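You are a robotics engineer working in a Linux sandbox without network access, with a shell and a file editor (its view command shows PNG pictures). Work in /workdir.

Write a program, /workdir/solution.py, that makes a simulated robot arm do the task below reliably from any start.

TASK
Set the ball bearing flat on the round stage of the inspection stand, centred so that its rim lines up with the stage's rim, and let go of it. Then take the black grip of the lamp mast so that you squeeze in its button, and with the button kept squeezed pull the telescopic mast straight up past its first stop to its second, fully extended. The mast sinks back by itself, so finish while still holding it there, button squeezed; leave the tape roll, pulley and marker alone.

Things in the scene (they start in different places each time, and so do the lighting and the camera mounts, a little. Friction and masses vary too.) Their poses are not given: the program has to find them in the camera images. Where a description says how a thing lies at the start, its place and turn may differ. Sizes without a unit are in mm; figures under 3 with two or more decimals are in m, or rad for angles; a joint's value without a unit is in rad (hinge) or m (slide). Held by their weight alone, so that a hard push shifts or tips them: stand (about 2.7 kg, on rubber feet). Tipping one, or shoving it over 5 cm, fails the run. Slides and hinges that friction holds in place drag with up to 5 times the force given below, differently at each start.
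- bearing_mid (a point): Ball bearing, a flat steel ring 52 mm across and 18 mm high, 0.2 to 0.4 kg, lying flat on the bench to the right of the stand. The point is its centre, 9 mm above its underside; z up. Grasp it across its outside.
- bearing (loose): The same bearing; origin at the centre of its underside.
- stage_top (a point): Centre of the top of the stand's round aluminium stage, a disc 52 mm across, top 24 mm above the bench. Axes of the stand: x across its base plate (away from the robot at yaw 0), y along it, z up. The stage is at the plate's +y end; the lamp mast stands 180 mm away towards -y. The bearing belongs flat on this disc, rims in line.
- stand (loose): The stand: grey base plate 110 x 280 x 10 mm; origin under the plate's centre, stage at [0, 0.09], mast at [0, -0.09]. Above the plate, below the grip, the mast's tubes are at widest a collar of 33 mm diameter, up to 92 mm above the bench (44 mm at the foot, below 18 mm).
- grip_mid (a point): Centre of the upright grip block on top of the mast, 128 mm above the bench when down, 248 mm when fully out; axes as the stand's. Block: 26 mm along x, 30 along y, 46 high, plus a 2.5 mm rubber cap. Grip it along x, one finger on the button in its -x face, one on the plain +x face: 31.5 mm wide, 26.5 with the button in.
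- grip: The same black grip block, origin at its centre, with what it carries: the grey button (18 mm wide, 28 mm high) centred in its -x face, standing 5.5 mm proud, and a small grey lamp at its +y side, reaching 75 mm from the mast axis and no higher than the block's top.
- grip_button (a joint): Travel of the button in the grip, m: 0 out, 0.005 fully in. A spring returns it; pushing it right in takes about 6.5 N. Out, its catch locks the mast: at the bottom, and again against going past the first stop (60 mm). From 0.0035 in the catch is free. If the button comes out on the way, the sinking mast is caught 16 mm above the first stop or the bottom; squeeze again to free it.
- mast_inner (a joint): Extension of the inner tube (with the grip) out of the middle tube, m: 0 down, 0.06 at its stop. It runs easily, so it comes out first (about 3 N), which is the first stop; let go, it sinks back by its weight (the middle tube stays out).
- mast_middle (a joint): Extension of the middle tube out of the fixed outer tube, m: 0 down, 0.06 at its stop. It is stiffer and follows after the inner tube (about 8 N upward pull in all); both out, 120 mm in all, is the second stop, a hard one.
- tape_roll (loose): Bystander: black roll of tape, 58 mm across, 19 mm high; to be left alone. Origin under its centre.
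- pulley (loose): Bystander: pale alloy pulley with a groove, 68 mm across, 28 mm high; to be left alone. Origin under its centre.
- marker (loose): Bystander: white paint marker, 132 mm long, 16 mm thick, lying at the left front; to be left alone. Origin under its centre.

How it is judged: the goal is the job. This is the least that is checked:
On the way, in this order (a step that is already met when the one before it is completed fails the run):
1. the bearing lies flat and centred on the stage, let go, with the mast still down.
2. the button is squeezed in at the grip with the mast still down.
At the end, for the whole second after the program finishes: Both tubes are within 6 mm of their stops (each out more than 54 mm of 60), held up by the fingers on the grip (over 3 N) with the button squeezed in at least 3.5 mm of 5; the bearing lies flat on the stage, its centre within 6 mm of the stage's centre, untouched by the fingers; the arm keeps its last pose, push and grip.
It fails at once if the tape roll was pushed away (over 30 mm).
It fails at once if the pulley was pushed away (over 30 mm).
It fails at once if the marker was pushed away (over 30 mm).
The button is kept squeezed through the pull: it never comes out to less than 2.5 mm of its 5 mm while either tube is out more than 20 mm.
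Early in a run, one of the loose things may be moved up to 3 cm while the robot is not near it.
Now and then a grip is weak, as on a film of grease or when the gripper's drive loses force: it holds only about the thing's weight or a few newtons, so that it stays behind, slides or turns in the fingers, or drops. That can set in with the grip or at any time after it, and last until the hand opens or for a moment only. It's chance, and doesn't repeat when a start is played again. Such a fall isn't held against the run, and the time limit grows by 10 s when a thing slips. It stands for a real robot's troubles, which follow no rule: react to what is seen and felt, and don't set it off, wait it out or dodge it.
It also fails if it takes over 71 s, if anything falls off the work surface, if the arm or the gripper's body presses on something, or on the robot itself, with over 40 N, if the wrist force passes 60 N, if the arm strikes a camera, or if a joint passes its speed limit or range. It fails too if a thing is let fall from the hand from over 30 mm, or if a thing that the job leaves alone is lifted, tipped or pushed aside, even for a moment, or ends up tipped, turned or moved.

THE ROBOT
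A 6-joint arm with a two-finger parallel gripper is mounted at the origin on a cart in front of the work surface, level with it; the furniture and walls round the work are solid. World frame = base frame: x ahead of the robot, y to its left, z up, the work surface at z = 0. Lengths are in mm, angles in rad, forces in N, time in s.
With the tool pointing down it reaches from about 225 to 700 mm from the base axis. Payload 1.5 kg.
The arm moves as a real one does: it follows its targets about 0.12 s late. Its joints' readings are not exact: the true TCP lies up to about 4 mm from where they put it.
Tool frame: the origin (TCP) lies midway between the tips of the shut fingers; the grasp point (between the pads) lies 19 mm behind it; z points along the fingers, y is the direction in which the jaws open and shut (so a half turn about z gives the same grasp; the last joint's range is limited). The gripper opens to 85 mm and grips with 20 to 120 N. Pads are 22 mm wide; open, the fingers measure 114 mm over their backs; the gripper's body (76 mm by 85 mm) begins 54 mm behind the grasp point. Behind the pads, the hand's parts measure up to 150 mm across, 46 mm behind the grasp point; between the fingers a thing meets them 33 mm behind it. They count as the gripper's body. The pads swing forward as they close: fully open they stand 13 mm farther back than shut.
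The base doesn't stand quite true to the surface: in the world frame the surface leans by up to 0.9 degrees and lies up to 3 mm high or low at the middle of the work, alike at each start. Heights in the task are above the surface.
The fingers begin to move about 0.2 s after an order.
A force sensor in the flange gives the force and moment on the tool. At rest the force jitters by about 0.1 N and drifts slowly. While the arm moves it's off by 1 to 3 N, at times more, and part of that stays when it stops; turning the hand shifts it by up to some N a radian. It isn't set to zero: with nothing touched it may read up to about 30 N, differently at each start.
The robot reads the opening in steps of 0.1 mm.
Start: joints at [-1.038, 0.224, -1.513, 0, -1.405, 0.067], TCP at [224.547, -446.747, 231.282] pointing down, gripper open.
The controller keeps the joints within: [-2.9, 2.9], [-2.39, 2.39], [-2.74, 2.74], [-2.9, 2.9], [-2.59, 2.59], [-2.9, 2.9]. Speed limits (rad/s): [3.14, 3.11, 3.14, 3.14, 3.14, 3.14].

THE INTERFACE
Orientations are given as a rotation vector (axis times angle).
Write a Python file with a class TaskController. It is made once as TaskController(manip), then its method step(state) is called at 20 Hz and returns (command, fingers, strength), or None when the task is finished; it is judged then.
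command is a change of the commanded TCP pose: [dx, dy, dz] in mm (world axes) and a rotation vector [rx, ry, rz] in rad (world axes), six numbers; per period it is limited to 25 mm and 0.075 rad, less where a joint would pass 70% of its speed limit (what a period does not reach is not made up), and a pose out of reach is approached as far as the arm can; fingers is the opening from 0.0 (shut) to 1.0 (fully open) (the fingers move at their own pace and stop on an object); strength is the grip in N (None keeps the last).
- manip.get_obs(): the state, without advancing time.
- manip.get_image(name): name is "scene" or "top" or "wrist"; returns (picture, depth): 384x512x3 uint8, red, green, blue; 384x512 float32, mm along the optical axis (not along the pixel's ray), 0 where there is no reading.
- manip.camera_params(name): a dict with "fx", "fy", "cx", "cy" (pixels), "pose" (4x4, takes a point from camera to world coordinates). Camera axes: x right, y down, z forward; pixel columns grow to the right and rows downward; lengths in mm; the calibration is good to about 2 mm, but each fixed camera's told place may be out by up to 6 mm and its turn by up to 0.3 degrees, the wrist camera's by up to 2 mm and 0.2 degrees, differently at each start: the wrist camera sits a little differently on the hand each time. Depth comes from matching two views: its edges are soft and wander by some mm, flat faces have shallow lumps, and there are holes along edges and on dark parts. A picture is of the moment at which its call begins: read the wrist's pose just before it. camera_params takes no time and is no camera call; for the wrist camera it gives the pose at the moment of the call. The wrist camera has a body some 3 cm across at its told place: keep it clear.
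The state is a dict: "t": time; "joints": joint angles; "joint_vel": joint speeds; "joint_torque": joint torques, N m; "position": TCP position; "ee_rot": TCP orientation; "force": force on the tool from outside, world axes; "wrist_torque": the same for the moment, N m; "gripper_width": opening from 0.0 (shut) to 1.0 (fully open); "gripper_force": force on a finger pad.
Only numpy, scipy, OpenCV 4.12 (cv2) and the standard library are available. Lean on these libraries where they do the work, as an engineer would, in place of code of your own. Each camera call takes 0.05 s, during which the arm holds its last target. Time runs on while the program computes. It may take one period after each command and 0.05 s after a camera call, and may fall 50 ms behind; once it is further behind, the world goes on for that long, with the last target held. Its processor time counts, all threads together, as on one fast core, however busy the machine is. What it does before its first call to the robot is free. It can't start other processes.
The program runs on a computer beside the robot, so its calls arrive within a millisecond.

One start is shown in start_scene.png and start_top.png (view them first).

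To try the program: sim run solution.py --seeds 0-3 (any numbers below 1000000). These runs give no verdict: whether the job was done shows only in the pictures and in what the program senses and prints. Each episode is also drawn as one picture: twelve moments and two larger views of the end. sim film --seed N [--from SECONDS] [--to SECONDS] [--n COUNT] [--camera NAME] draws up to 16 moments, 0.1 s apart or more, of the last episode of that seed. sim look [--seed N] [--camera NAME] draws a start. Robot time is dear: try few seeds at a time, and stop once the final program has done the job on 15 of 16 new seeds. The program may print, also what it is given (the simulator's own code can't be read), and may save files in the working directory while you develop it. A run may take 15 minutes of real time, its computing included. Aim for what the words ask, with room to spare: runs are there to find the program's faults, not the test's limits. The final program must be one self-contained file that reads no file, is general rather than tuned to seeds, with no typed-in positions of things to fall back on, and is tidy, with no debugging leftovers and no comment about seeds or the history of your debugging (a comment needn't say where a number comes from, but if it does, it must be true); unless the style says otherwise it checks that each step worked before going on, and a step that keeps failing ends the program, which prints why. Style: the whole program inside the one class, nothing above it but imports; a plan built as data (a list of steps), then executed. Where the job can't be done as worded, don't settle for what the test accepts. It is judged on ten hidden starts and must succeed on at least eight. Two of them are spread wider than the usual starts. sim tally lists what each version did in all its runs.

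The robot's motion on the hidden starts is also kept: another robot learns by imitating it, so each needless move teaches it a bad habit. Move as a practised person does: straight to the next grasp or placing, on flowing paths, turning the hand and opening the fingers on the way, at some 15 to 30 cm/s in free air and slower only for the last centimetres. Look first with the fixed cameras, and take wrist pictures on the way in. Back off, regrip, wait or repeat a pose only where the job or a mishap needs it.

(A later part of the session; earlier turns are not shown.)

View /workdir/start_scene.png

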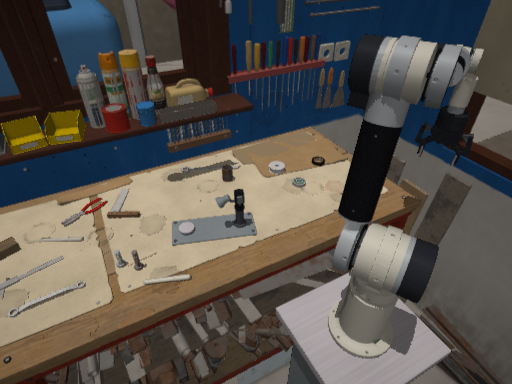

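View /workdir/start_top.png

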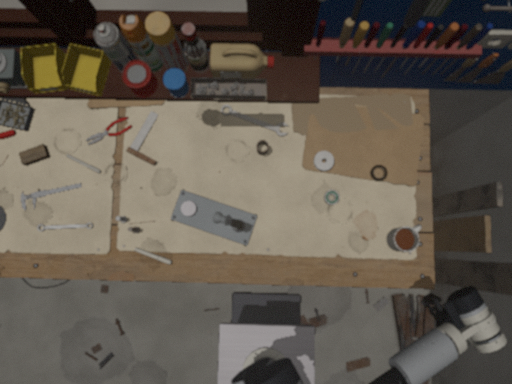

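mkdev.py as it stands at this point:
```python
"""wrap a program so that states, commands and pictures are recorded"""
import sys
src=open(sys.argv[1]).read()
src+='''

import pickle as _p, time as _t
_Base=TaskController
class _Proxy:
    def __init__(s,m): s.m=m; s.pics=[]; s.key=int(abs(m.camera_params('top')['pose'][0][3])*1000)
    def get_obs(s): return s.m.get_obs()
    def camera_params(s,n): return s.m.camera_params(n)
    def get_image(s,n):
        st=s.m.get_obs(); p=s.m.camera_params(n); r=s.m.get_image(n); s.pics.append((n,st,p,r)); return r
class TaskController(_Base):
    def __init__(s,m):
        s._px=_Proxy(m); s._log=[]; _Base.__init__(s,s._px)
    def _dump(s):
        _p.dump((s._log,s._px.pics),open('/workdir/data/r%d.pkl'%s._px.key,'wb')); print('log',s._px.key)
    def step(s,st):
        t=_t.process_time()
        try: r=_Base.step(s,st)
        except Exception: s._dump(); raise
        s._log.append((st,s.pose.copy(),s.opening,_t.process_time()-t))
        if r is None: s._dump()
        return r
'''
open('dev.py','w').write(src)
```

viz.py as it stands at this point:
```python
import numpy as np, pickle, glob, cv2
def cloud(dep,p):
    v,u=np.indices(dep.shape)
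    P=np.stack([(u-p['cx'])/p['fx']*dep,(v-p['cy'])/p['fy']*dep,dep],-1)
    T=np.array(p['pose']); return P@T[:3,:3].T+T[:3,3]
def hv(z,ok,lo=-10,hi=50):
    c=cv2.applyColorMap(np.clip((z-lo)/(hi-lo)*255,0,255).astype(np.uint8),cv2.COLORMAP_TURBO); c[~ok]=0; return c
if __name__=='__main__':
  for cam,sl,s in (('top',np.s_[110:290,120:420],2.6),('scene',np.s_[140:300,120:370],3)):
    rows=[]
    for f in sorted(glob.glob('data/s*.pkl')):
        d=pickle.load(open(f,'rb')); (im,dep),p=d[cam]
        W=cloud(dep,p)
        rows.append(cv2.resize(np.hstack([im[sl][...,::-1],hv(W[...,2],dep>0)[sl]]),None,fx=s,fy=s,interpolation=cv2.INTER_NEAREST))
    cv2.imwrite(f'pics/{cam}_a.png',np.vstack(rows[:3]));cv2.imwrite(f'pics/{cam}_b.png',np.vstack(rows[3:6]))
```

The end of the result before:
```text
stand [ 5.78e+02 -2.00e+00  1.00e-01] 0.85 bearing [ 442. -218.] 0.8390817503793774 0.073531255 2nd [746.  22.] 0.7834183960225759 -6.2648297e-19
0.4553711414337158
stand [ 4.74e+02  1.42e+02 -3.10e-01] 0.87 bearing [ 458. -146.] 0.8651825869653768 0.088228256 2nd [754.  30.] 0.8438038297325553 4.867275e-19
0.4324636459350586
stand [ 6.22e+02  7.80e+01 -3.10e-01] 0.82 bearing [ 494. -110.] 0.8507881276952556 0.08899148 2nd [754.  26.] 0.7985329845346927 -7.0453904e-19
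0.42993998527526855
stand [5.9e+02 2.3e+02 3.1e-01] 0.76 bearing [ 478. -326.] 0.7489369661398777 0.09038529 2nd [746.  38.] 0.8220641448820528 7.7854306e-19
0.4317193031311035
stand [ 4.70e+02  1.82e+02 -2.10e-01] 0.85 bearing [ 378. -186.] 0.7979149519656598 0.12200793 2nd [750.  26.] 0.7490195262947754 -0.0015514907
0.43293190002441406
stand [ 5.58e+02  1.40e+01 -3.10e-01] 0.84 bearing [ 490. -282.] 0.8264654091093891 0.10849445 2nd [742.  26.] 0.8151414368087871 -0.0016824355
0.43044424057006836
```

```bash
cd /workdir; python3 mkdev.py draft.py; time sim run dev.py --seeds 0-1; ls pics
```

```text
seed 0: stopped at 30.84 s: the program stopped with an error, or used up its computing time (30.84 s, 0.29 s of it while the program computed)
  peaks (forces smoothed over 0.04 s; joint_speed as a share of its limit): {'wrist_N': 24.81, 'joint_speed': 0.16}
  printed:
    Traceback (most recent call last):
      File "/workdir/dev.py", line 195, in step
        if r is None: s._dump()
                      ~~~~~~~^^
      File "/workdir/dev.py", line 189, in _dump
        _p.dump((s._log,s._px.pics),open('/workdir/data/r%d.pkl'%s._px.key,'wb')); print('log',s._px.key)
        ~~~~~~~^^^^^^^^^^^^^^^^^^^^^^^^^^^^^^^^^^^^^^^^^^^^^^^^^^^^^^^^^^^^^^^^^^
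    OSError: [Errno 27] File too large
    stand [ 6.22e+02  7.80e+01 -3.10e-01] 0.83 bearing [ 494. -110.] 0.8058946338589982 0.0899641 2nd [754.  30.] 0.8051330279604035 -2.358726e-19
    t 4.8417 centroid [497.57333 -97.40555] 2.9613519370825205 14.512361359889148 [-6.63058003e-03  9.90582071e-03  7.22543365e+00] 1387
    t 13.6917 centroid [645.36285 159.71759] 4.452485307991941 21.606486129660947 [-1.27405716e-02  4.48085981e-03  1.19591048e+01] 1506
    t 22.7417 centroid [578.6362    -5.969059] 3.521279664549694 150.7511632747096 [-1.07694006e-02  3.80474888e-03  9.77555583e+00] 766
seed 1: stopped at 32.59 s: the program stopped with an error, or used up its computing time (32.59 s, 0.44 s of it while the program computed)
  peaks (forces smoothed over 0.04 s; joint_speed as a share of its limit): {'wrist_N': 21.53, 'joint_speed': 0.17}
  printed:
    Traceback (most recent call last):
      File "/workdir/dev.py", line 195, in step
        if r is None: s._dump()
                      ~~~~~~~^^
      File "/workdir/dev.py", line 189, in _dump
        _p.dump((s._log,s._px.pics),open('/workdir/data/r%d.pkl'%s._px.key,'wb')); print('log',s._px.key)
        ~~~~~~~^^^^^^^^^^^^^^^^^^^^^^^^^^^^^^^^^^^^^^^^^^^^^^^^^^^^^^^^^^^^^^^^^^
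    OSError: [Errno 27] File too large
    stand [5.90e+02 2.26e+02 4.20e-01] 0.79 bearing [ 478. -326.] 0.7872513999670111 0.091123074 2nd [746.  34.] 0.8028047187480072 8.766031e-19
    t 3.6417 centroid [ 477.77777 -330.18304] -0.14010179829640013 14.60566403967513 [-5.36589760e-03  1.58208401e-02  7.64737796e+00] 1519
    t 15.7417 centroid [561.03906 290.5125 ] 5.46635258918713 21.765648173723868 [-1.15503029e-02  3.25092938e-03  1.10020881e+01] 493
    t 24.4917 centroid [621.25476 131.37924] 3.489564270086655 150.970975939615 [-1.40662240e-02  3.69016782e-03  1.17434614e+01] 897
seed 0 drawn, picture: /workdir/pics/film_8_0.png
seed 1 drawn, picture: /workdir/pics/film_8_1.png
2 run
film_8_0.png
film_8_1.png
look_1.png
scene_a.png
scene_b.png
t.png
top_a.png
top_b.png
w.png

real	1m13.146s
user	0m0.026s
sys	0m0.013s
```

View /workdir/pics/film_8_0.png

```bash
cd /workdir; ls -la data; sim film --seed 0 --camera wrist --from 4 --to 30 --n 16
```

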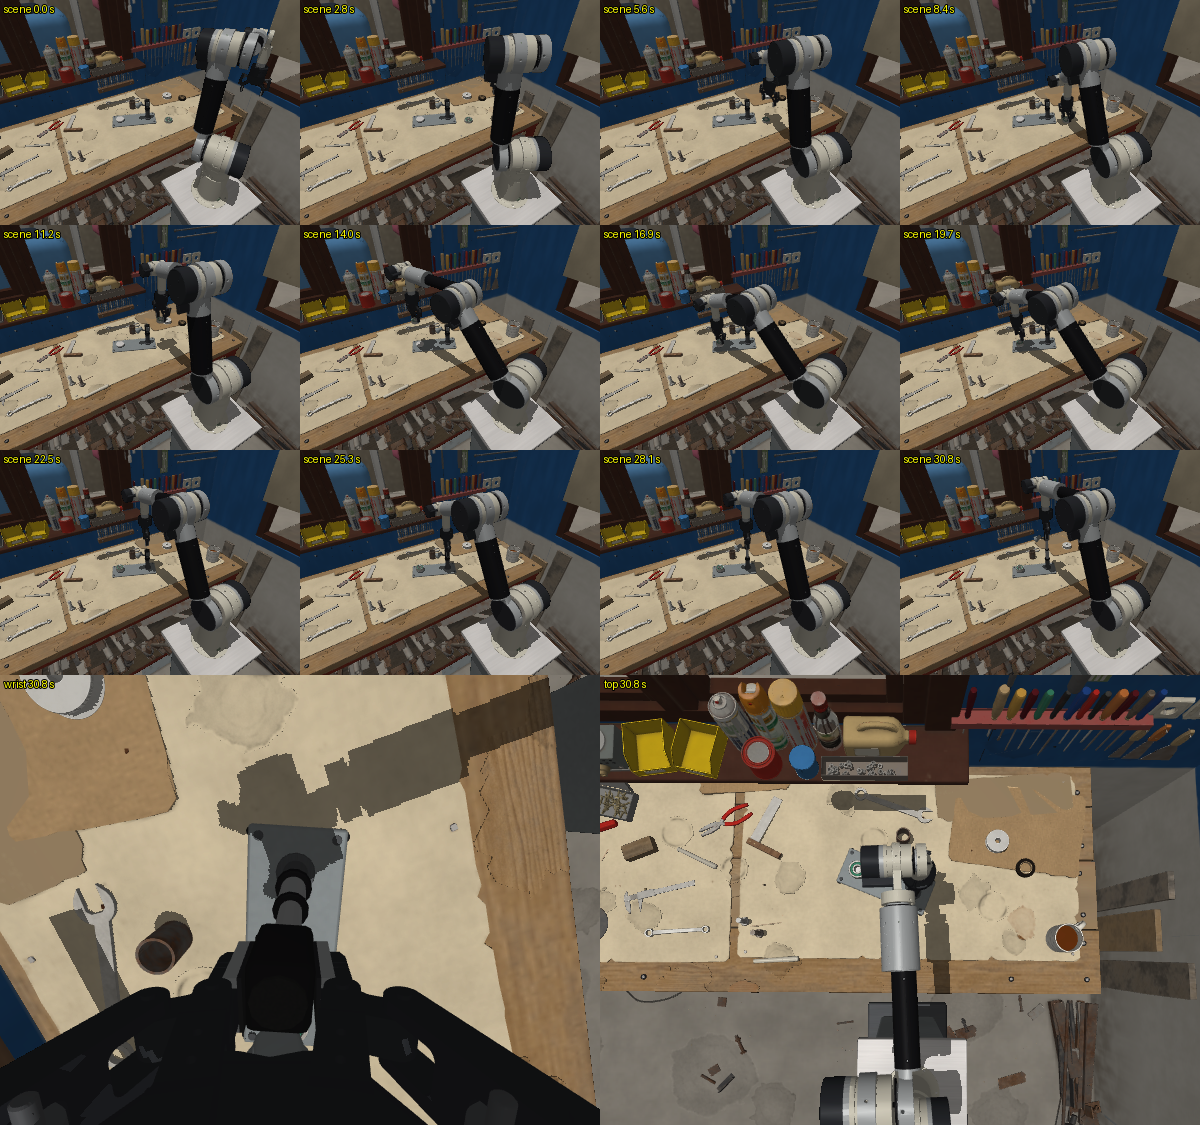

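```text
total 155296
drwxr-xr-x 2 agent agent     4096 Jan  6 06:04 .
drwxr-xr-x 4 agent agent     4096 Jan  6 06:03 ..
-rw-r--r-- 1 agent agent 67108864 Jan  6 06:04 r423801.pkl
-rw-r--r-- 1 agent agent 67108864 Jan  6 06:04 r424069.pkl
-rw-r--r-- 1 agent agent  4130524 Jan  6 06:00 s0_425557.pkl
-rw-r--r-- 1 agent agent  4130524 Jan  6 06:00 s1_410357.pkl
-rw-r--r-- 1 agent agent  4130524 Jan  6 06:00 s2_424069.pkl
-rw-r--r-- 1 agent agent  4130524 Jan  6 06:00 s3_423801.pkl
-rw-r--r-- 1 agent agent  4130524 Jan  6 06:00 s4_400673.pkl
-rw-r--r-- 1 agent agent  4130524 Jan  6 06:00 s5_425958.pkl
picture: /workdir/pics/part_0_0.png
```

```bash
cd /workdir; cat > t3.py <<'E'
import pickle,numpy as np,cv2
from viz import *
np.set_printoptions(precision=2,suppress=True,linewidth=200)
def rec(f):
    u=pickle._Unpickler(open(f,'rb'))
    try: return u.load()
    except Exception as e: pass
    vals=list(u.memo.values())
    log=[v for v in vals if isinstance(v,tuple) and len(v)==4 and isinstance(v[0],dict)]
    pics=[v for v in vals if isinstance(v,tuple) and len(v)==4 and isinstance(v[0],str) and isinstance(v[1],dict)]
    return log,pics
if __name__=='__main__':
  for k in (424069,423801):
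    log,pics=rec(f'data/r{k}.pkl'); print(len(log),len(pics),pics[-1][1]['t'])
    for i,(st,pose,op,dt) in enumerate(log):
        if k==424069 and (i%3==0 and st['t']>6 or st['t']>29) or k!=424069 and st['t']>26 and i%3==0: print('%.2f'%st['t'],pose,st['position']-pose[:3],st['force'],'%.1f %.1f'%(st['gripper_width']*85,st['gripper_force']),op)
E
python3 t3.py
```

View /workdir/pics/part_0_0.png

```text
511 48 13.1917
6.09 [ 495.93 -103.21   71.76   -1.4 ] [-0.12 -1.77 18.08] [ 5.51  5.57 -9.24] 85.0 0.0 1.0
6.29 [ 496.34 -101.74   54.92   -1.4 ] [-0.65 -1.56 16.17] [ 3.95  4.07 -8.41] 85.0 0.0 1.0
6.49 [ 496.73 -100.38   39.22   -1.4 ] [-0.54 -1.29 13.27] [  3.93   5.02 -10.13] 85.0 0.0 1.0
6.64 [497.07 -99.19  25.52  -1.4 ] [ 0.1  -1.53 15.4 ] [ 5.31  4.67 -8.49] 85.0 0.0 1.0
6.84 [497.33 -98.25  14.67  -1.4 ] [-0.14 -1.18 11.76] [ 5.12  4.73 -8.8 ] 85.0 0.0 1.0
7.04 [497.51 -97.63   7.53  -1.4 ] [-0.35 -0.83  7.12] [ 4.74  4.63 -8.9 ] 85.0 0.0 1.0
7.24 [497.57 -97.41   4.96  -1.4 ] [-0.08 -0.56  2.48] [ 5.55  5.6  -9.9 ] 85.0 0.0 1.0
7.39 [497.57 -97.41   4.96  -1.4 ] [ 0.08 -0.42  0.81] [ 5.07  4.84 -8.92] 85.0 0.0 1.0
7.59 [497.57 -97.41   4.96  -1.4 ] [ 0.21 -0.42  0.69] [ 5.33  4.78 -9.34] 85.0 0.0 0.0
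7.74 [497.57 -97.41   4.96  -1.4 ] [ 0.21 -0.42  0.69] [ 5.32  4.82 -9.21] 85.0 0.0 0.0
7.89 [497.57 -97.41   4.96  -1.4 ] [ 0.21 -0.41  0.69] [ 5.52  4.73 -9.32] 65.9 0.0 0.0
8.04 [497.57 -97.41   4.96  -1.4 ] [ 0.84 -0.52  1.07] [ 5.77  5.93 14.8 ] 49.0 48.6 0.0
8.19 [497.57 -97.41   4.96  -1.4 ] [ 0.83 -0.53  1.07] [ 6.19  5.77 15.88] 49.0 48.6 0.0
8.34 [497.57 -97.41   4.96  -1.4 ] [ 0.83 -0.53  1.07] [ 5.9   5.92 15.86] 49.0 48.6 0.0
8.49 [497.57 -97.41   4.96  -1.4 ] [ 0.84 -0.52  1.08] [ 6.35  5.58 15.32] 49.0 48.6 0.0
8.69 [497.57 -97.41  10.09  -1.4 ] [ 0.84 -0.53 -4.05] [ 5.96  5.78 15.67] 49.0 48.6 0.0
8.89 [497.57 -97.41  24.05  -1.4 ] [ -1.2   -0.24 -16.19] [  4.76   4.59 -11.88] 48.8 51.9 0.0
9.04 [497.57 -97.41  44.73  -1.4 ] [ -4.38   0.16 -26.04] [  3.8    4.43 -11.84] 48.8 51.9 0.0
9.24 [497.57 -97.41  70.01  -1.4 ] [ -1.15  -0.27 -26.46] [  4.86   5.28 -12.74] 48.8 51.9 0.0
9.44 [497.57 -97.41  97.76  -1.4 ] [  0.03  -0.44 -26.13] [  4.51   5.57 -10.71] 48.8 51.9 0.0
9.64 [497.57 -97.41 125.87  -1.4 ] [  0.22  -0.48 -23.19] [  6.99   3.22 -10.38] 48.8 52.0 0.0
9.79 [497.57 -97.41 152.21  -1.4 ] [ -0.71  -0.38 -28.5 ] [  4.02   5.66 -12.03] 48.8 51.9 0.0
9.99 [497.57 -97.41 174.66  -1.4 ] [ -0.31  -0.44 -23.25] [  3.51   6.47 -13.23] 48.8 51.9 0.0
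10.19 [497.57 -97.41 191.1   -1.4 ] [  0.35  -0.54 -15.15] [  4.9    6.13 -11.45] 48.8 51.9 0.0
10.39 [497.57 -97.41 199.4   -1.4 ] [ 0.39 -0.55 -6.  ] [  4.99   5.54 -12.  ] 48.8 52.0 0.0
10.54 [498.38 -96.03 200.    -1.4 ] [-0.77 -1.88 -1.  ] [  5.27   4.98 -11.33] 48.8 51.9 0.0
10.69 [502.38 -89.17 200.    -1.4 ] [-3.93 -7.26  0.9 ] [  5.4    4.49 -10.99] 48.8 51.9 0.0
10.89 [509.3  -77.29 200.    -1.4 ] [ -6.55 -12.37   3.6 ] [  4.89   3.93 -10.81] 48.8 51.9 0.0
11.09 [518.69 -61.21 200.    -1.4 ] [ -8.61 -15.19   1.5 ] [  4.5    3.29 -11.81] 48.8 51.9 0.0
11.29 [530.05 -41.73 200.    -1.4 ] [ -9.02 -16.26   0.88] [  3.96   4.23 -11.61] 48.8 51.9 0.0
11.44 [542.92 -19.67 200.    -1.4 ] [-13.39 -23.15   0.76] [  4.43   3.12 -13.35] 48.8 51.9 0.0
11.64 [556.81   4.16 200.    -1.39] [-14.19 -24.3    0.49] [ 4.   3.2 -9.4] 48.8 51.9 0.0
11.84 [571.26  28.93 200.    -1.39] [-13.43 -23.45   0.41] [  3.89   3.05 -11.43] 48.8 51.9 0.0
12.04 [585.79  53.84 200.    -1.39] [-11.65 -20.8    0.61] [  4.82   4.83 -11.9 ] 48.8 51.9 0.0
12.19 [599.93  78.07 200.    -1.39] [-15.24 -26.05   0.67] [  4.6    3.68 -11.45] 48.8 51.9 0.0
12.39 [613.19 100.81 200.    -1.39] [-14.01 -23.66   0.36] [  3.19   4.97 -12.53] 48.8 51.9 0.0
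12.59 [625.11 121.24 200.    -1.39] [-11.36 -19.49   0.2 ] [  4.07   5.39 -11.69] 48.8 51.9 0.0
12.79 [635.2  138.55 200.    -1.39] [ -8.1  -14.24   0.4 ] [  4.78   5.97 -11.71] 48.8 51.9 0.0
12.94 [643.   151.92 200.    -1.39] [ -8.74 -14.58   0.39] [  4.66   4.16 -11.41] 48.8 51.9 0.0
13.14 [648.03 160.54 200.    -1.39] [-5.67 -9.19  0.03] [  4.83   3.75 -11.27] 48.8 51.9 0.0
13.34 [649.81 163.6  200.    -1.38] [-1.65 -2.97  0.19] [  4.24   4.73 -11.29] 48.8 51.9 0.0
13.49 [649.81 163.6  200.    -1.38] [-0.19 -0.47  0.31] [  3.54   5.38 -11.42] 48.8 51.9 0.0
13.64 [649.81 163.6  200.    -1.38] [-0.05 -0.25  0.47] [  4.13   4.77 -11.71] 48.8 51.9 0.0
13.89 [649.75 163.54 197.62  -1.38] [ 0.08 -0.18  2.96] [  4.31   5.15 -11.72] 48.8 51.9 0.0
14.09 [649.57 163.38 190.94  -1.38] [0.57 0.08 9.44] [  3.67   5.02 -10.42] 48.8 52.0 0.0
14.24 [649.29 163.14 180.69  -1.38] [ 0.88  0.34 13.09] [  4.34   4.93 -10.8 ] 48.8 52.0 0.0
14.44 [648.93 162.83 167.58  -1.38] [ 0.52  0.43 14.17] [  5.06   5.23 -11.82] 48.8 52.0 0.0
14.64 [648.51 162.46 152.32  -1.38] [ 0.11  0.54 14.84] [  4.7    4.42 -11.54] 48.8 51.9 0.0
14.84 [648.06 162.07 135.63  -1.38] [-0.05  0.75 14.14] [  3.99   5.18 -12.14] 48.8 51.9 0.0
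14.99 [647.59 161.66 118.23  -1.38] [ 0.72  1.25 19.15] [  4.28   5.06 -10.61] 48.8 52.0 0.0
15.19 [647.11 161.24 100.82  -1.38] [ 0.41  1.43 18.36] [ 5.87  5.66 -9.88] 48.8 52.0 0.0
15.39 [646.66 160.85  84.13  -1.38] [-0.19  1.5  15.97] [  4.87   4.03 -10.77] 48.8 51.9 0.0
15.59 [646.24 160.49  68.88  -1.38] [-0.09  0.99 12.9 ] [  5.18   4.21 -11.4 ] 48.8 51.9 0.0
15.74 [645.89 160.18  55.76  -1.38] [ 0.72  0.51 14.85] [  6.31   5.17 -10.27] 48.8 51.9 0.0
15.94 [645.61 159.93  45.51  -1.38] [ 0.44 -0.   11.18] [  5.03   5.93 -11.29] 48.8 51.9 0.0
16.14 [645.43 159.77  38.84  -1.38] [ 0.08 -0.23  6.69] [  5.01   5.22 -11.36] 48.8 51.9 0.0
16.34 [645.36 159.72  36.45  -1.38] [ 0.08 -0.3   2.33] [  4.66   4.56 -11.13] 48.8 51.9 0.0
16.49 [645.36 159.72  36.45  -1.38] [ 0.15 -0.31  0.8 ] [  4.82   4.99 -11.25] 48.8 51.9 0.0
16.64 [645.36 159.72  36.45  -1.38] [ 0.22 -0.29  0.7 ] [  4.72   5.35 -11.03] 48.8 51.9 0.0
16.84 [645.36 159.72  35.7   -1.38] [ 0.17 -0.3   1.39] [  5.16   5.31 -11.4 ] 48.8 51.9 0.0
16.99 [645.36 159.72  34.95  -1.38] [ 0.33 -0.26  1.63] [  4.98   4.68 -11.  ] 48.8 51.9 0.0
17.14 [645.36 159.72  34.2   -1.38] [ 0.08 -0.32  1.19] [  5.     5.61 -10.66] 48.8 51.9 0.0
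17.29 [645.36 159.72  33.45  -1.38] [ 0.13 -0.32  1.29] [  4.73   4.56 -11.01] 48.8 51.9 0.0
17.44 [645.36 159.72  32.7   -1.38] [ 0.14 -0.31  1.35] [  4.68   4.47 -11.42] 48.8 51.9 0.0
17.59 [645.36 159.72  31.95  -1.38] [ 0.13 -0.31  1.36] [  4.62   4.91 -11.72] 48.8 51.9 0.0
17.74 [645.36 159.72  31.2   -1.38] [ 0.13 -0.31  1.36] [  3.92   4.67 -11.47] 48.8 51.9 0.0
17.89 [645.36 159.72  30.45  -1.38] [ 0.13 -0.31  1.37] [  4.45   5.61 -11.51] 48.8 51.9 0.0
18.04 [645.36 159.72  29.7   -1.38] [ 0.27 -0.28  1.78] [ 4.15  4.83 -7.66] 48.8 52.3 0.0
18.19 [645.36 159.72  29.7   -1.38] [ 0.49 -0.22  1.72] [ 3.27  4.43 -3.06] 48.8 52.7 0.0
18.34 [645.36 159.72  29.7   -1.38] [ 0.54 -0.21  1.72] [ 3.44  4.26 -3.11] 48.8 52.7 0.0
18.54 [645.36 159.72  29.7   -1.38] [ 0.54 -0.21  1.72] [ 3.43  4.49 -2.99] 48.8 52.7 0.85
18.69 [645.36 159.72  29.7   -1.38] [ 0.61 -0.18  1.27] [ 4.72  5.01 -8.46] 54.6 0.0 0.85
18.84 [645.36 159.72  29.7   -1.38] [ 0.18 -0.3   0.29] [ 4.4   5.07 -9.7 ] 72.2 0.0 0.85
18.99 [645.36 159.72  29.7   -1.38] [ 0.18 -0.3   0.28] [ 4.62  4.74 -9.4 ] 72.3 0.0 0.85
19.19 [645.36 159.72  35.61  -1.4 ] [ 0.18 -0.3  -5.63] [ 4.71  4.98 -9.39] 72.3 0.0 0.85
19.39 [645.36 159.72  51.37  -1.45] [ -2.25  -1.03 -19.55] [  4.79   4.96 -10.52] 72.3 0.0 0.85
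19.54 [645.36 159.72  74.03  -1.52] [ -2.6   -1.14 -28.09] [ 5.33  4.42 -9.4 ] 72.3 0.0 0.85
19.74 [645.36 159.72 100.62  -1.61] [ -1.45  -0.8  -30.07] [  4.44   4.4  -10.14] 72.3 0.0 0.85
19.94 [645.36 159.72 128.2   -1.69] [ -0.66  -0.57 -28.68] [  5.6    3.64 -10.2 ] 72.3 0.0 0.85
20.14 [645.36 159.72 153.81  -1.77] [ -0.38  -0.5  -23.73] [ 7.19  2.32 -9.23] 72.3 0.0 0.85
20.29 [645.36 159.72 174.5   -1.84] [ -1.02  -0.69 -25.45] [ 6.93  3.57 -9.2 ] 72.3 0.0 0.85
20.49 [645.36 159.72 187.3   -1.88] [ -0.55  -0.55 -15.74] [  6.17   2.86 -10.13] 72.3 0.0 0.85
20.69 [645.17 159.09 190.    -1.88] [ 0.36  0.29 -3.21] [ 8.4  2.8 -9.7] 72.3 0.0 0.85
20.84 [642.53 150.45 190.    -1.88] [2.99 8.05 0.04] [ 7.47  2.78 -9.47] 72.3 0.0 0.85
21.04 [637.37 133.57 190.    -1.88] [ 4.85 15.37  2.58] [ 6.87  3.09 -9.18] 72.3 0.0 0.85
21.24 [630.44 110.94 190.    -1.88] [ 5.39 18.12  1.05] [ 8.39  2.54 -8.85] 72.3 0.0 0.85
21.39 [622.51  85.01 190.    -1.88] [ 8.51 26.68  0.93] [ 7.21  3.88 -9.65] 72.3 0.0 0.85
21.59 [614.33  58.26 190.    -1.88] [ 8.8  26.98  1.12] [ 7.64  3.92 -9.72] 72.3 0.0 0.85
21.79 [606.65  33.15 190.    -1.88] [ 7.5  23.37  1.11] [ 7.71  4.78 -8.53] 72.3 0.0 0.85
21.99 [600.23  12.16 190.    -1.88] [ 5.24 16.73  0.71] [ 7.19  2.31 -8.54] 72.3 0.0 0.85
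22.14 [595.82  -2.24 190.    -1.88] [ 5.17 15.44  0.72] [ 8.52  3.33 -9.57] 72.3 0.0 0.85
22.34 [594.19  -7.6  190.    -1.88] [2.09 5.57 0.77] [ 7.97  3.45 -9.51] 72.3 0.0 0.85
22.54 [594.19  -7.6  190.    -1.88] [ 0.22 -0.18  0.66] [ 7.92  2.74 -9.39] 72.3 0.0 0.85
22.69 [594.19  -7.6  190.    -1.88] [ 0.21 -0.25  0.63] [ 7.69  3.   -9.32] 72.3 0.0 0.85
22.94 [593.52  -7.53 186.8   -1.88] [ 0.7  -0.32  3.63] [ 7.7   3.38 -8.94] 72.3 0.0 0.85
23.14 [591.76  -7.34 178.36  -1.88] [ 1.5  -0.29  7.3 ] [ 7.52  3.04 -9.15] 72.3 0.0 0.85
23.29 [589.27  -7.08 166.43  -1.88] [ 2.89 -0.6  12.88] [ 7.66  3.28 -8.35] 72.3 0.0 0.85
23.49 [586.41  -6.78 152.76  -1.88] [ 3.2  -1.01 14.85] [ 7.84  4.04 -8.48] 72.3 0.0 0.85
23.69 [583.56  -6.48 139.09  -1.88] [ 2.75 -1.45 14.8 ] [ 5.46  2.   -8.18] 72.3 0.0 0.85
23.89 [581.07  -6.22 127.16  -1.88] [ 2.39 -1.84 13.01] [ 7.51  2.69 -9.38] 72.3 0.0 0.85
24.04 [579.3   -6.04 118.72  -1.88] [ 2.52 -1.7  11.27] [ 7.11  3.27 -9.6 ] 72.3 0.0 0.85
24.24 [578.64  -5.97 115.52  -1.88] [ 0.91 -0.59  4.43] [ 8.99  2.38 -8.72] 72.3 0.0 0.85
24.44 [578.64  -5.97 115.52  -1.88] [ 0.09 -0.17  0.74] [ 7.47  2.11 -8.53] 72.3 0.0 0.85
24.59 [578.64  -5.97 115.52  -1.88] [ 0.23 -0.1   0.71] [ 7.71  2.45 -8.08] 72.3 0.0 0.85
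24.79 [578.64  -5.97 115.52  -1.88] [ 0.23 -0.09  0.71] [ 7.46  2.2  -8.6 ] 72.3 0.0 0.0
24.94 [578.64  -5.97 115.52  -1.88] [ 0.23 -0.1   0.7 ] [ 7.69  2.45 -9.01] 66.6 0.0 0.0
25.09 [578.64  -5.97 115.52  -1.88] [ 0.23 -0.09  0.71] [ 7.53  2.57 -8.93] 44.4 0.0 0.0
25.24 [578.64  -5.97 115.52  -1.88] [ 0.59 -0.24  0.97] [9.12 0.33 8.04] 26.4 49.4 0.0
25.39 [578.64  -5.97 115.52  -1.88] [ 0.59 -0.25  0.97] [9.09 0.66 7.49] 26.4 49.3 0.0
25.54 [578.64  -5.97 115.52  -1.88] [ 0.59 -0.25  0.97] [9.11 0.76 7.69] 26.4 49.3 0.0
25.69 [578.64  -5.97 115.52  -1.88] [ 0.6  -0.26  0.98] [9.1  0.83 7.86] 26.4 49.3 0.0
25.84 [578.64  -5.97 115.52  -1.88] [ 0.59 -0.26  0.97] [8.92 0.8  7.73] 26.4 49.3 0.0
26.04 [578.64  -5.97 116.38  -1.88] [ 0.59 -0.26  0.12] [9.07 0.56 7.83] 26.4 49.3 0.0
26.24 [578.64  -5.97 118.85  -1.88] [ 0.59 -0.25 -2.35] [8.91 0.65 7.64] 26.4 49.3 0.0
26.39 [578.64  -5.97 122.73  -1.88] [ 0.59 -0.26 -6.24] [9.15 1.05 7.92] 26.4 49.3 0.0
26.59 [578.64  -5.97 127.86  -1.88] [  0.19  -0.22 -11.11] [ 14.52   0.8  -10.58] 26.4 48.3 0.0
26.79 [578.64  -5.97 134.04  -1.88] [ -0.86  -0.22 -14.41] [ 13.91   2.37 -15.73] 26.4 49.4 0.0
26.99 [578.64  -5.97 141.1   -1.88] [ -0.77  -0.23 -14.33] [ 13.24   2.18 -15.41] 26.4 49.5 0.0
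27.14 [578.64  -5.97 148.86  -1.88] [ -0.75  -0.23 -16.81] [ 14.75   1.32 -16.02] 26.4 49.4 0.0
27.34 [578.64  -5.97 157.13  -1.88] [ -0.68  -0.25 -17.14] [ 14.58   2.15 -15.94] 26.4 49.3 0.0
27.54 [578.64  -5.97 165.73  -1.88] [ -0.59  -0.27 -16.82] [ 14.25   1.14 -15.52] 26.4 49.3 0.0
27.74 [578.64  -5.97 174.48  -1.88] [ -0.47  -0.28 -15.99] [ 12.83   0.23 -15.32] 26.4 49.4 0.0
27.89 [578.64  -5.97 183.21  -1.88] [ -0.46  -0.29 -18.19] [ 13.79   0.24 -15.6 ] 26.4 49.3 0.0
28.09 [578.64  -5.97 191.72  -1.88] [ -0.38  -0.29 -17.69] [ 14.21   0.19 -15.92] 26.4 49.2 0.0
28.29 [578.64  -5.97 199.84  -1.88] [ -2.33  -0.26 -18.33] [ 10.18   3.32 -25.43] 26.3 49.5 0.0
28.49 [578.64  -5.97 207.38  -1.88] [-1.64 -0.27 -9.83] [  7.22   0.83 -24.88] 26.3 49.2 0.0
28.64 [578.64  -5.97 214.17  -1.88] [-1.3  -0.27 -8.84] [  6.67   1.39 -25.03] 26.3 49.3 0.0
28.84 [578.64  -5.97 220.02  -1.88] [-0.62 -0.23 -6.34] [  5.81   1.45 -25.37] 26.3 48.9 0.0
29.04 [578.64  -5.97 224.75  -1.88] [-0.2  -0.21 -4.2 ] [  6.15   1.4  -24.76] 26.3 48.8 0.0
29.09 [578.64  -5.97 226.05  -1.88] [-0.19 -0.22 -4.22] [  6.66   0.94 -24.68] 26.3 48.8 0.0
29.14 [578.64  -5.97 227.2   -1.88] [-0.17 -0.22 -3.95] [  6.85   0.53 -24.33] 26.3 48.8 0.0
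29.24 [578.64  -5.97 228.18  -1.88] [-0.09 -0.22 -2.35] [  5.53   0.36 -24.77] 26.3 49.0 0.0
29.29 [578.64  -5.97 229.01  -1.88] [-0.1  -0.22 -2.35] [  5.75   0.45 -24.82] 26.3 49.0 0.0
29.34 [578.64  -5.97 229.66  -1.88] [-0.1  -0.23 -2.19] [  5.89   1.33 -24.23] 26.3 49.0 0.0
29.39 [578.64  -5.97 230.13  -1.88] [-0.08 -0.23 -1.79] [  5.33   1.13 -25.17] 26.3 49.0 0.0
29.49 [578.64  -5.97 230.42  -1.88] [ 0.05 -0.22 -0.61] [  5.85   1.43 -24.59] 26.3 48.8 0.0
29.54 [578.64  -5.97 230.52  -1.88] [ 0.07 -0.21 -0.29] [  5.56   1.62 -24.86] 26.3 48.8 0.0
29.59 [578.64  -5.97 231.02  -1.88] [ 0.07 -0.22 -0.47] [  5.26   1.35 -24.7 ] 26.3 48.8 0.0
29.64 [578.64  -5.97 231.52  -1.88] [ 0.07 -0.21 -0.72] [  6.03   1.28 -25.32] 26.3 48.8 0.0
29.69 [578.64  -5.97 232.02  -1.88] [ 0.07 -0.22 -0.95] [  6.14   0.97 -25.29] 26.3 48.8 0.0
29.74 [578.64  -5.97 232.52  -1.88] [ 0.07 -0.22 -1.08] [  6.6    1.56 -24.95] 26.3 48.8 0.0
29.79 [578.64  -5.97 233.02  -1.88] [ 0.08 -0.22 -1.1 ] [  5.71   1.88 -25.07] 26.3 48.8 0.0
29.84 [578.64  -5.97 233.52  -1.88] [ 0.09 -0.22 -1.08] [  6.05   1.05 -24.77] 26.3 48.8 0.0
29.89 [578.64  -5.97 234.02  -1.88] [ 0.09 -0.22 -1.06] [  6.04   1.55 -24.92] 26.3 48.8 0.0
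29.94 [578.64  -5.97 234.52  -1.88] [ 0.09 -0.22 -1.05] [  6.01   1.61 -24.97] 26.3 48.8 0.0
29.99 [578.64  -5.97 235.02  -1.88] [ 0.1  -0.22 -1.04] [  5.98   1.85 -24.9 ] 26.3 48.8 0.0
30.04 [578.64  -5.97 235.52  -1.88] [ 0.1  -0.22 -1.05] [  5.89   0.72 -24.49] 26.3 48.8 0.0
30.09 [578.64  -5.97 236.02  -1.88] [ 0.1  -0.22 -1.05] [  6.2    0.73 -24.53] 26.3 48.8 0.0
30.14 [578.64  -5.97 236.52  -1.88] [ 0.11 -0.22 -1.04] [  6.03   1.05 -23.99] 26.3 48.8 0.0
30.19 [578.64  -5.97 237.02  -1.88] [ 0.11 -0.22 -1.04] [  6.1    0.91 -24.27] 26.3 48.8 0.0
30.24 [578.64  -5.97 237.52  -1.88] [ 0.11 -0.23 -1.05] [  6.41   0.91 -24.74] 26.3 48.8 0.0
30.29 [578.64  -5.97 237.52  -1.88] [ 0.11 -0.22 -0.55] [  6.39   1.38 -24.52] 26.3 48.8 0.0
30.34 [578.64  -5.97 237.52  -1.88] [ 0.16 -0.16 -0.24] [  7.4    2.35 -27.95] 26.1 48.8 0.0
30.39 [578.64  -5.97 237.52  -1.88] [ 0.34 -0.12 -0.06] [  8.06   2.9  -29.36] 26.1 48.9 0.0
30.44 [578.64  -5.97 237.52  -1.88] [ 0.4  -0.11  0.02] [  7.93   3.27 -28.92] 26.1 49.3 0.0
30.49 [578.64  -5.97 237.52  -1.88] [ 0.25 -0.1   0.04] [  8.14   3.9  -29.16] 26.1 49.7 0.0
30.54 [578.64  -5.97 237.52  -1.88] [ 0.14 -0.11  0.06] [  8.11   3.7  -29.57] 26.1 50.3 0.0
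30.59 [578.64  -5.97 237.52  -1.88] [ 0.13 -0.1   0.09] [  8.35   4.21 -29.92] 26.1 50.2 0.0
30.64 [578.64  -5.97 237.52  -1.88] [ 0.15 -0.09  0.14] [  8.24   4.18 -30.06] 26.1 50.0 0.0
30.69 [578.64  -5.97 237.52  -1.88] [ 0.14 -0.02  0.17] [  8.04   3.69 -29.85] 26.1 50.1 0.0
30.74 [578.64  -5.97 237.52  -1.88] [0.13 0.11 0.24] [  7.66   3.93 -29.25] 26.1 50.3 0.0
30.79 [578.64  -5.97 237.52  -1.88] [0.15 0.17 0.31] [  8.06   3.84 -29.23] 26.1 50.3 0.0
536 48 13.2917
26.14 [621.25 131.38 115.49  -1.15] [ 0.06 -0.26  0.89] [ 0.59 -6.31 -2.89] 72.3 0.0 0.85
26.29 [621.25 131.38 115.49  -1.15] [ 0.19 -0.27  0.65] [ 0.62 -5.48 -2.45] 72.3 0.0 0.85
26.49 [621.25 131.38 115.49  -1.15] [ 0.21 -0.26  0.64] [ 0.59 -5.64 -2.57] 72.3 0.0 0.0
26.64 [621.25 131.38 115.49  -1.15] [ 0.21 -0.26  0.64] [ 0.51 -5.58 -2.42] 72.3 0.0 0.0
26.79 [621.25 131.38 115.49  -1.15] [ 0.21 -0.27  0.63] [ 0.66 -5.44 -2.29] 52.0 0.0 0.0
26.94 [621.25 131.38 115.49  -1.15] [ 0.04 -0.38  0.6 ] [-4.79 -8.36  2.52] 29.2 2.8 0.0
27.09 [621.25 131.38 115.49  -1.15] [ 0.08 -0.6   0.7 ] [-5.4 -6.8  9.8] 26.1 49.4 0.0
27.24 [621.25 131.38 115.49  -1.15] [ 0.08 -0.59  0.69] [-5.31 -6.71 10.05] 26.1 49.4 0.0
27.39 [621.25 131.38 115.49  -1.15] [ 0.08 -0.59  0.7 ] [-5.42 -6.92  9.8 ] 26.1 49.4 0.0
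27.54 [621.25 131.38 115.49  -1.15] [ 0.08 -0.6   0.69] [-4.82 -6.76  9.85] 26.1 49.4 0.0
27.74 [621.25 131.38 115.88  -1.15] [ 0.08 -0.6   0.3 ] [-5.4  -7.06 10.35] 26.1 49.4 0.0
27.89 [621.25 131.38 117.83  -1.15] [ 0.08 -0.6  -1.65] [-5.39 -6.85 10.1 ] 26.1 49.4 0.0
28.09 [621.25 131.38 121.26  -1.15] [-0.11 -0.63 -5.06] [-2.89 -6.07  8.98] 26.1 48.9 0.0
28.29 [621.25 131.38 125.99  -1.15] [-0.6  -0.65 -9.68] [ 3.21 -5.25  2.02] 26.1 48.2 0.0
28.49 [621.25 131.38 131.84  -1.15] [ -0.88  -0.6  -11.74] [ 6.29 -5.58 -6.01] 26.1 49.0 0.0
28.64 [621.25 131.38 138.63  -1.15] [ -0.86  -0.61 -13.49] [ 5.95 -6.68 -7.09] 26.1 48.9 0.0
28.84 [621.25 131.38 146.17  -1.15] [ -0.8   -0.63 -12.98] [ 5.7  -6.07 -6.75] 26.1 49.0 0.0
29.04 [621.25 131.38 154.29  -1.15] [ -0.72  -0.64 -11.88] [ 6.21 -6.67 -7.19] 26.1 49.1 0.0
29.24 [621.25 131.38 162.8   -1.15] [ -0.61  -0.64 -10.61] [ 4.54 -7.22 -7.32] 26.1 49.2 0.0
29.39 [621.25 131.38 171.53  -1.15] [ -0.6   -0.65 -12.5 ] [ 5.41 -7.72 -6.94] 26.1 49.1 0.0
29.59 [621.25 131.38 180.28  -1.15] [ -0.51  -0.83 -11.97] [ 6.61 -7.38 -7.54] 26.1 49.0 0.0
29.79 [621.25 131.38 188.88  -1.15] [-0.45 -0.83 -9.5 ] [  4.46  -7.92 -12.4 ] 26.1 49.3 0.0
29.99 [621.25 131.38 197.15  -1.15] [-0.35 -0.85 -8.15] [  5.24  -8.35 -11.55] 26.1 49.3 0.0
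30.14 [621.25 131.38 204.91  -1.15] [-0.39 -0.87 -9.74] [  5.38  -8.71 -11.85] 26.1 49.2 0.0
30.34 [621.25 131.38 211.97  -1.15] [-0.35 -0.87 -8.69] [  5.99  -9.22 -12.15] 26.1 49.3 0.0
30.54 [621.25 131.38 218.15  -1.15] [-0.29 -0.88 -7.18] [  5.93  -9.92 -11.89] 26.1 49.3 0.0
30.74 [621.25 131.38 223.28  -1.15] [-0.23 -0.89 -5.51] [  5.12 -10.07 -11.61] 26.1 49.4 0.0
30.89 [621.25 131.38 227.16  -1.15] [-0.24 -0.9  -5.61] [  5.92 -10.46 -10.88] 26.1 49.3 0.0
31.09 [621.25 131.38 229.63  -1.15] [-0.22 -0.91 -3.94] [  6.39 -10.6  -11.75] 26.1 49.3 0.0
31.29 [621.25 131.38 230.49  -1.15] [-0.2  -0.91 -2.07] [  5.82 -11.24 -11.18] 26.1 49.3 0.0
31.44 [621.25 131.38 231.99  -1.15] [-0.2  -0.91 -2.71] [  5.99 -11.36 -11.18] 26.1 49.3 0.0
31.59 [621.25 131.38 233.49  -1.15] [-0.19 -0.91 -2.89] [  5.79 -11.05 -11.52] 26.1 49.3 0.0
31.74 [621.25 131.38 234.99  -1.15] [-0.19 -0.92 -2.88] [  5.57 -11.59 -11.27] 26.1 49.3 0.0
31.89 [621.25 131.38 236.49  -1.15] [-0.18 -0.92 -2.89] [  5.77 -10.97 -11.71] 26.1 49.3 0.0
32.04 [621.25 131.38 237.49  -1.15] [-0.17 -0.92 -2.4 ] [  6.21 -11.32 -11.34] 26.1 49.3 0.0
32.19 [621.25 131.38 237.49  -1.15] [-0.16 -0.91 -1.31] [  5.81 -11.52 -11.42] 26.1 49.3 0.0
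32.34 [621.25 131.38 237.49  -1.15] [-0.16 -0.92 -1.23] [  5.99 -11.22 -11.66] 26.1 49.3 0.0
32.49 [621.25 131.38 237.49  -1.15] [-0.17 -0.92 -1.23] [  5.67 -11.06 -11.56] 26.1 49.3 0.0
```

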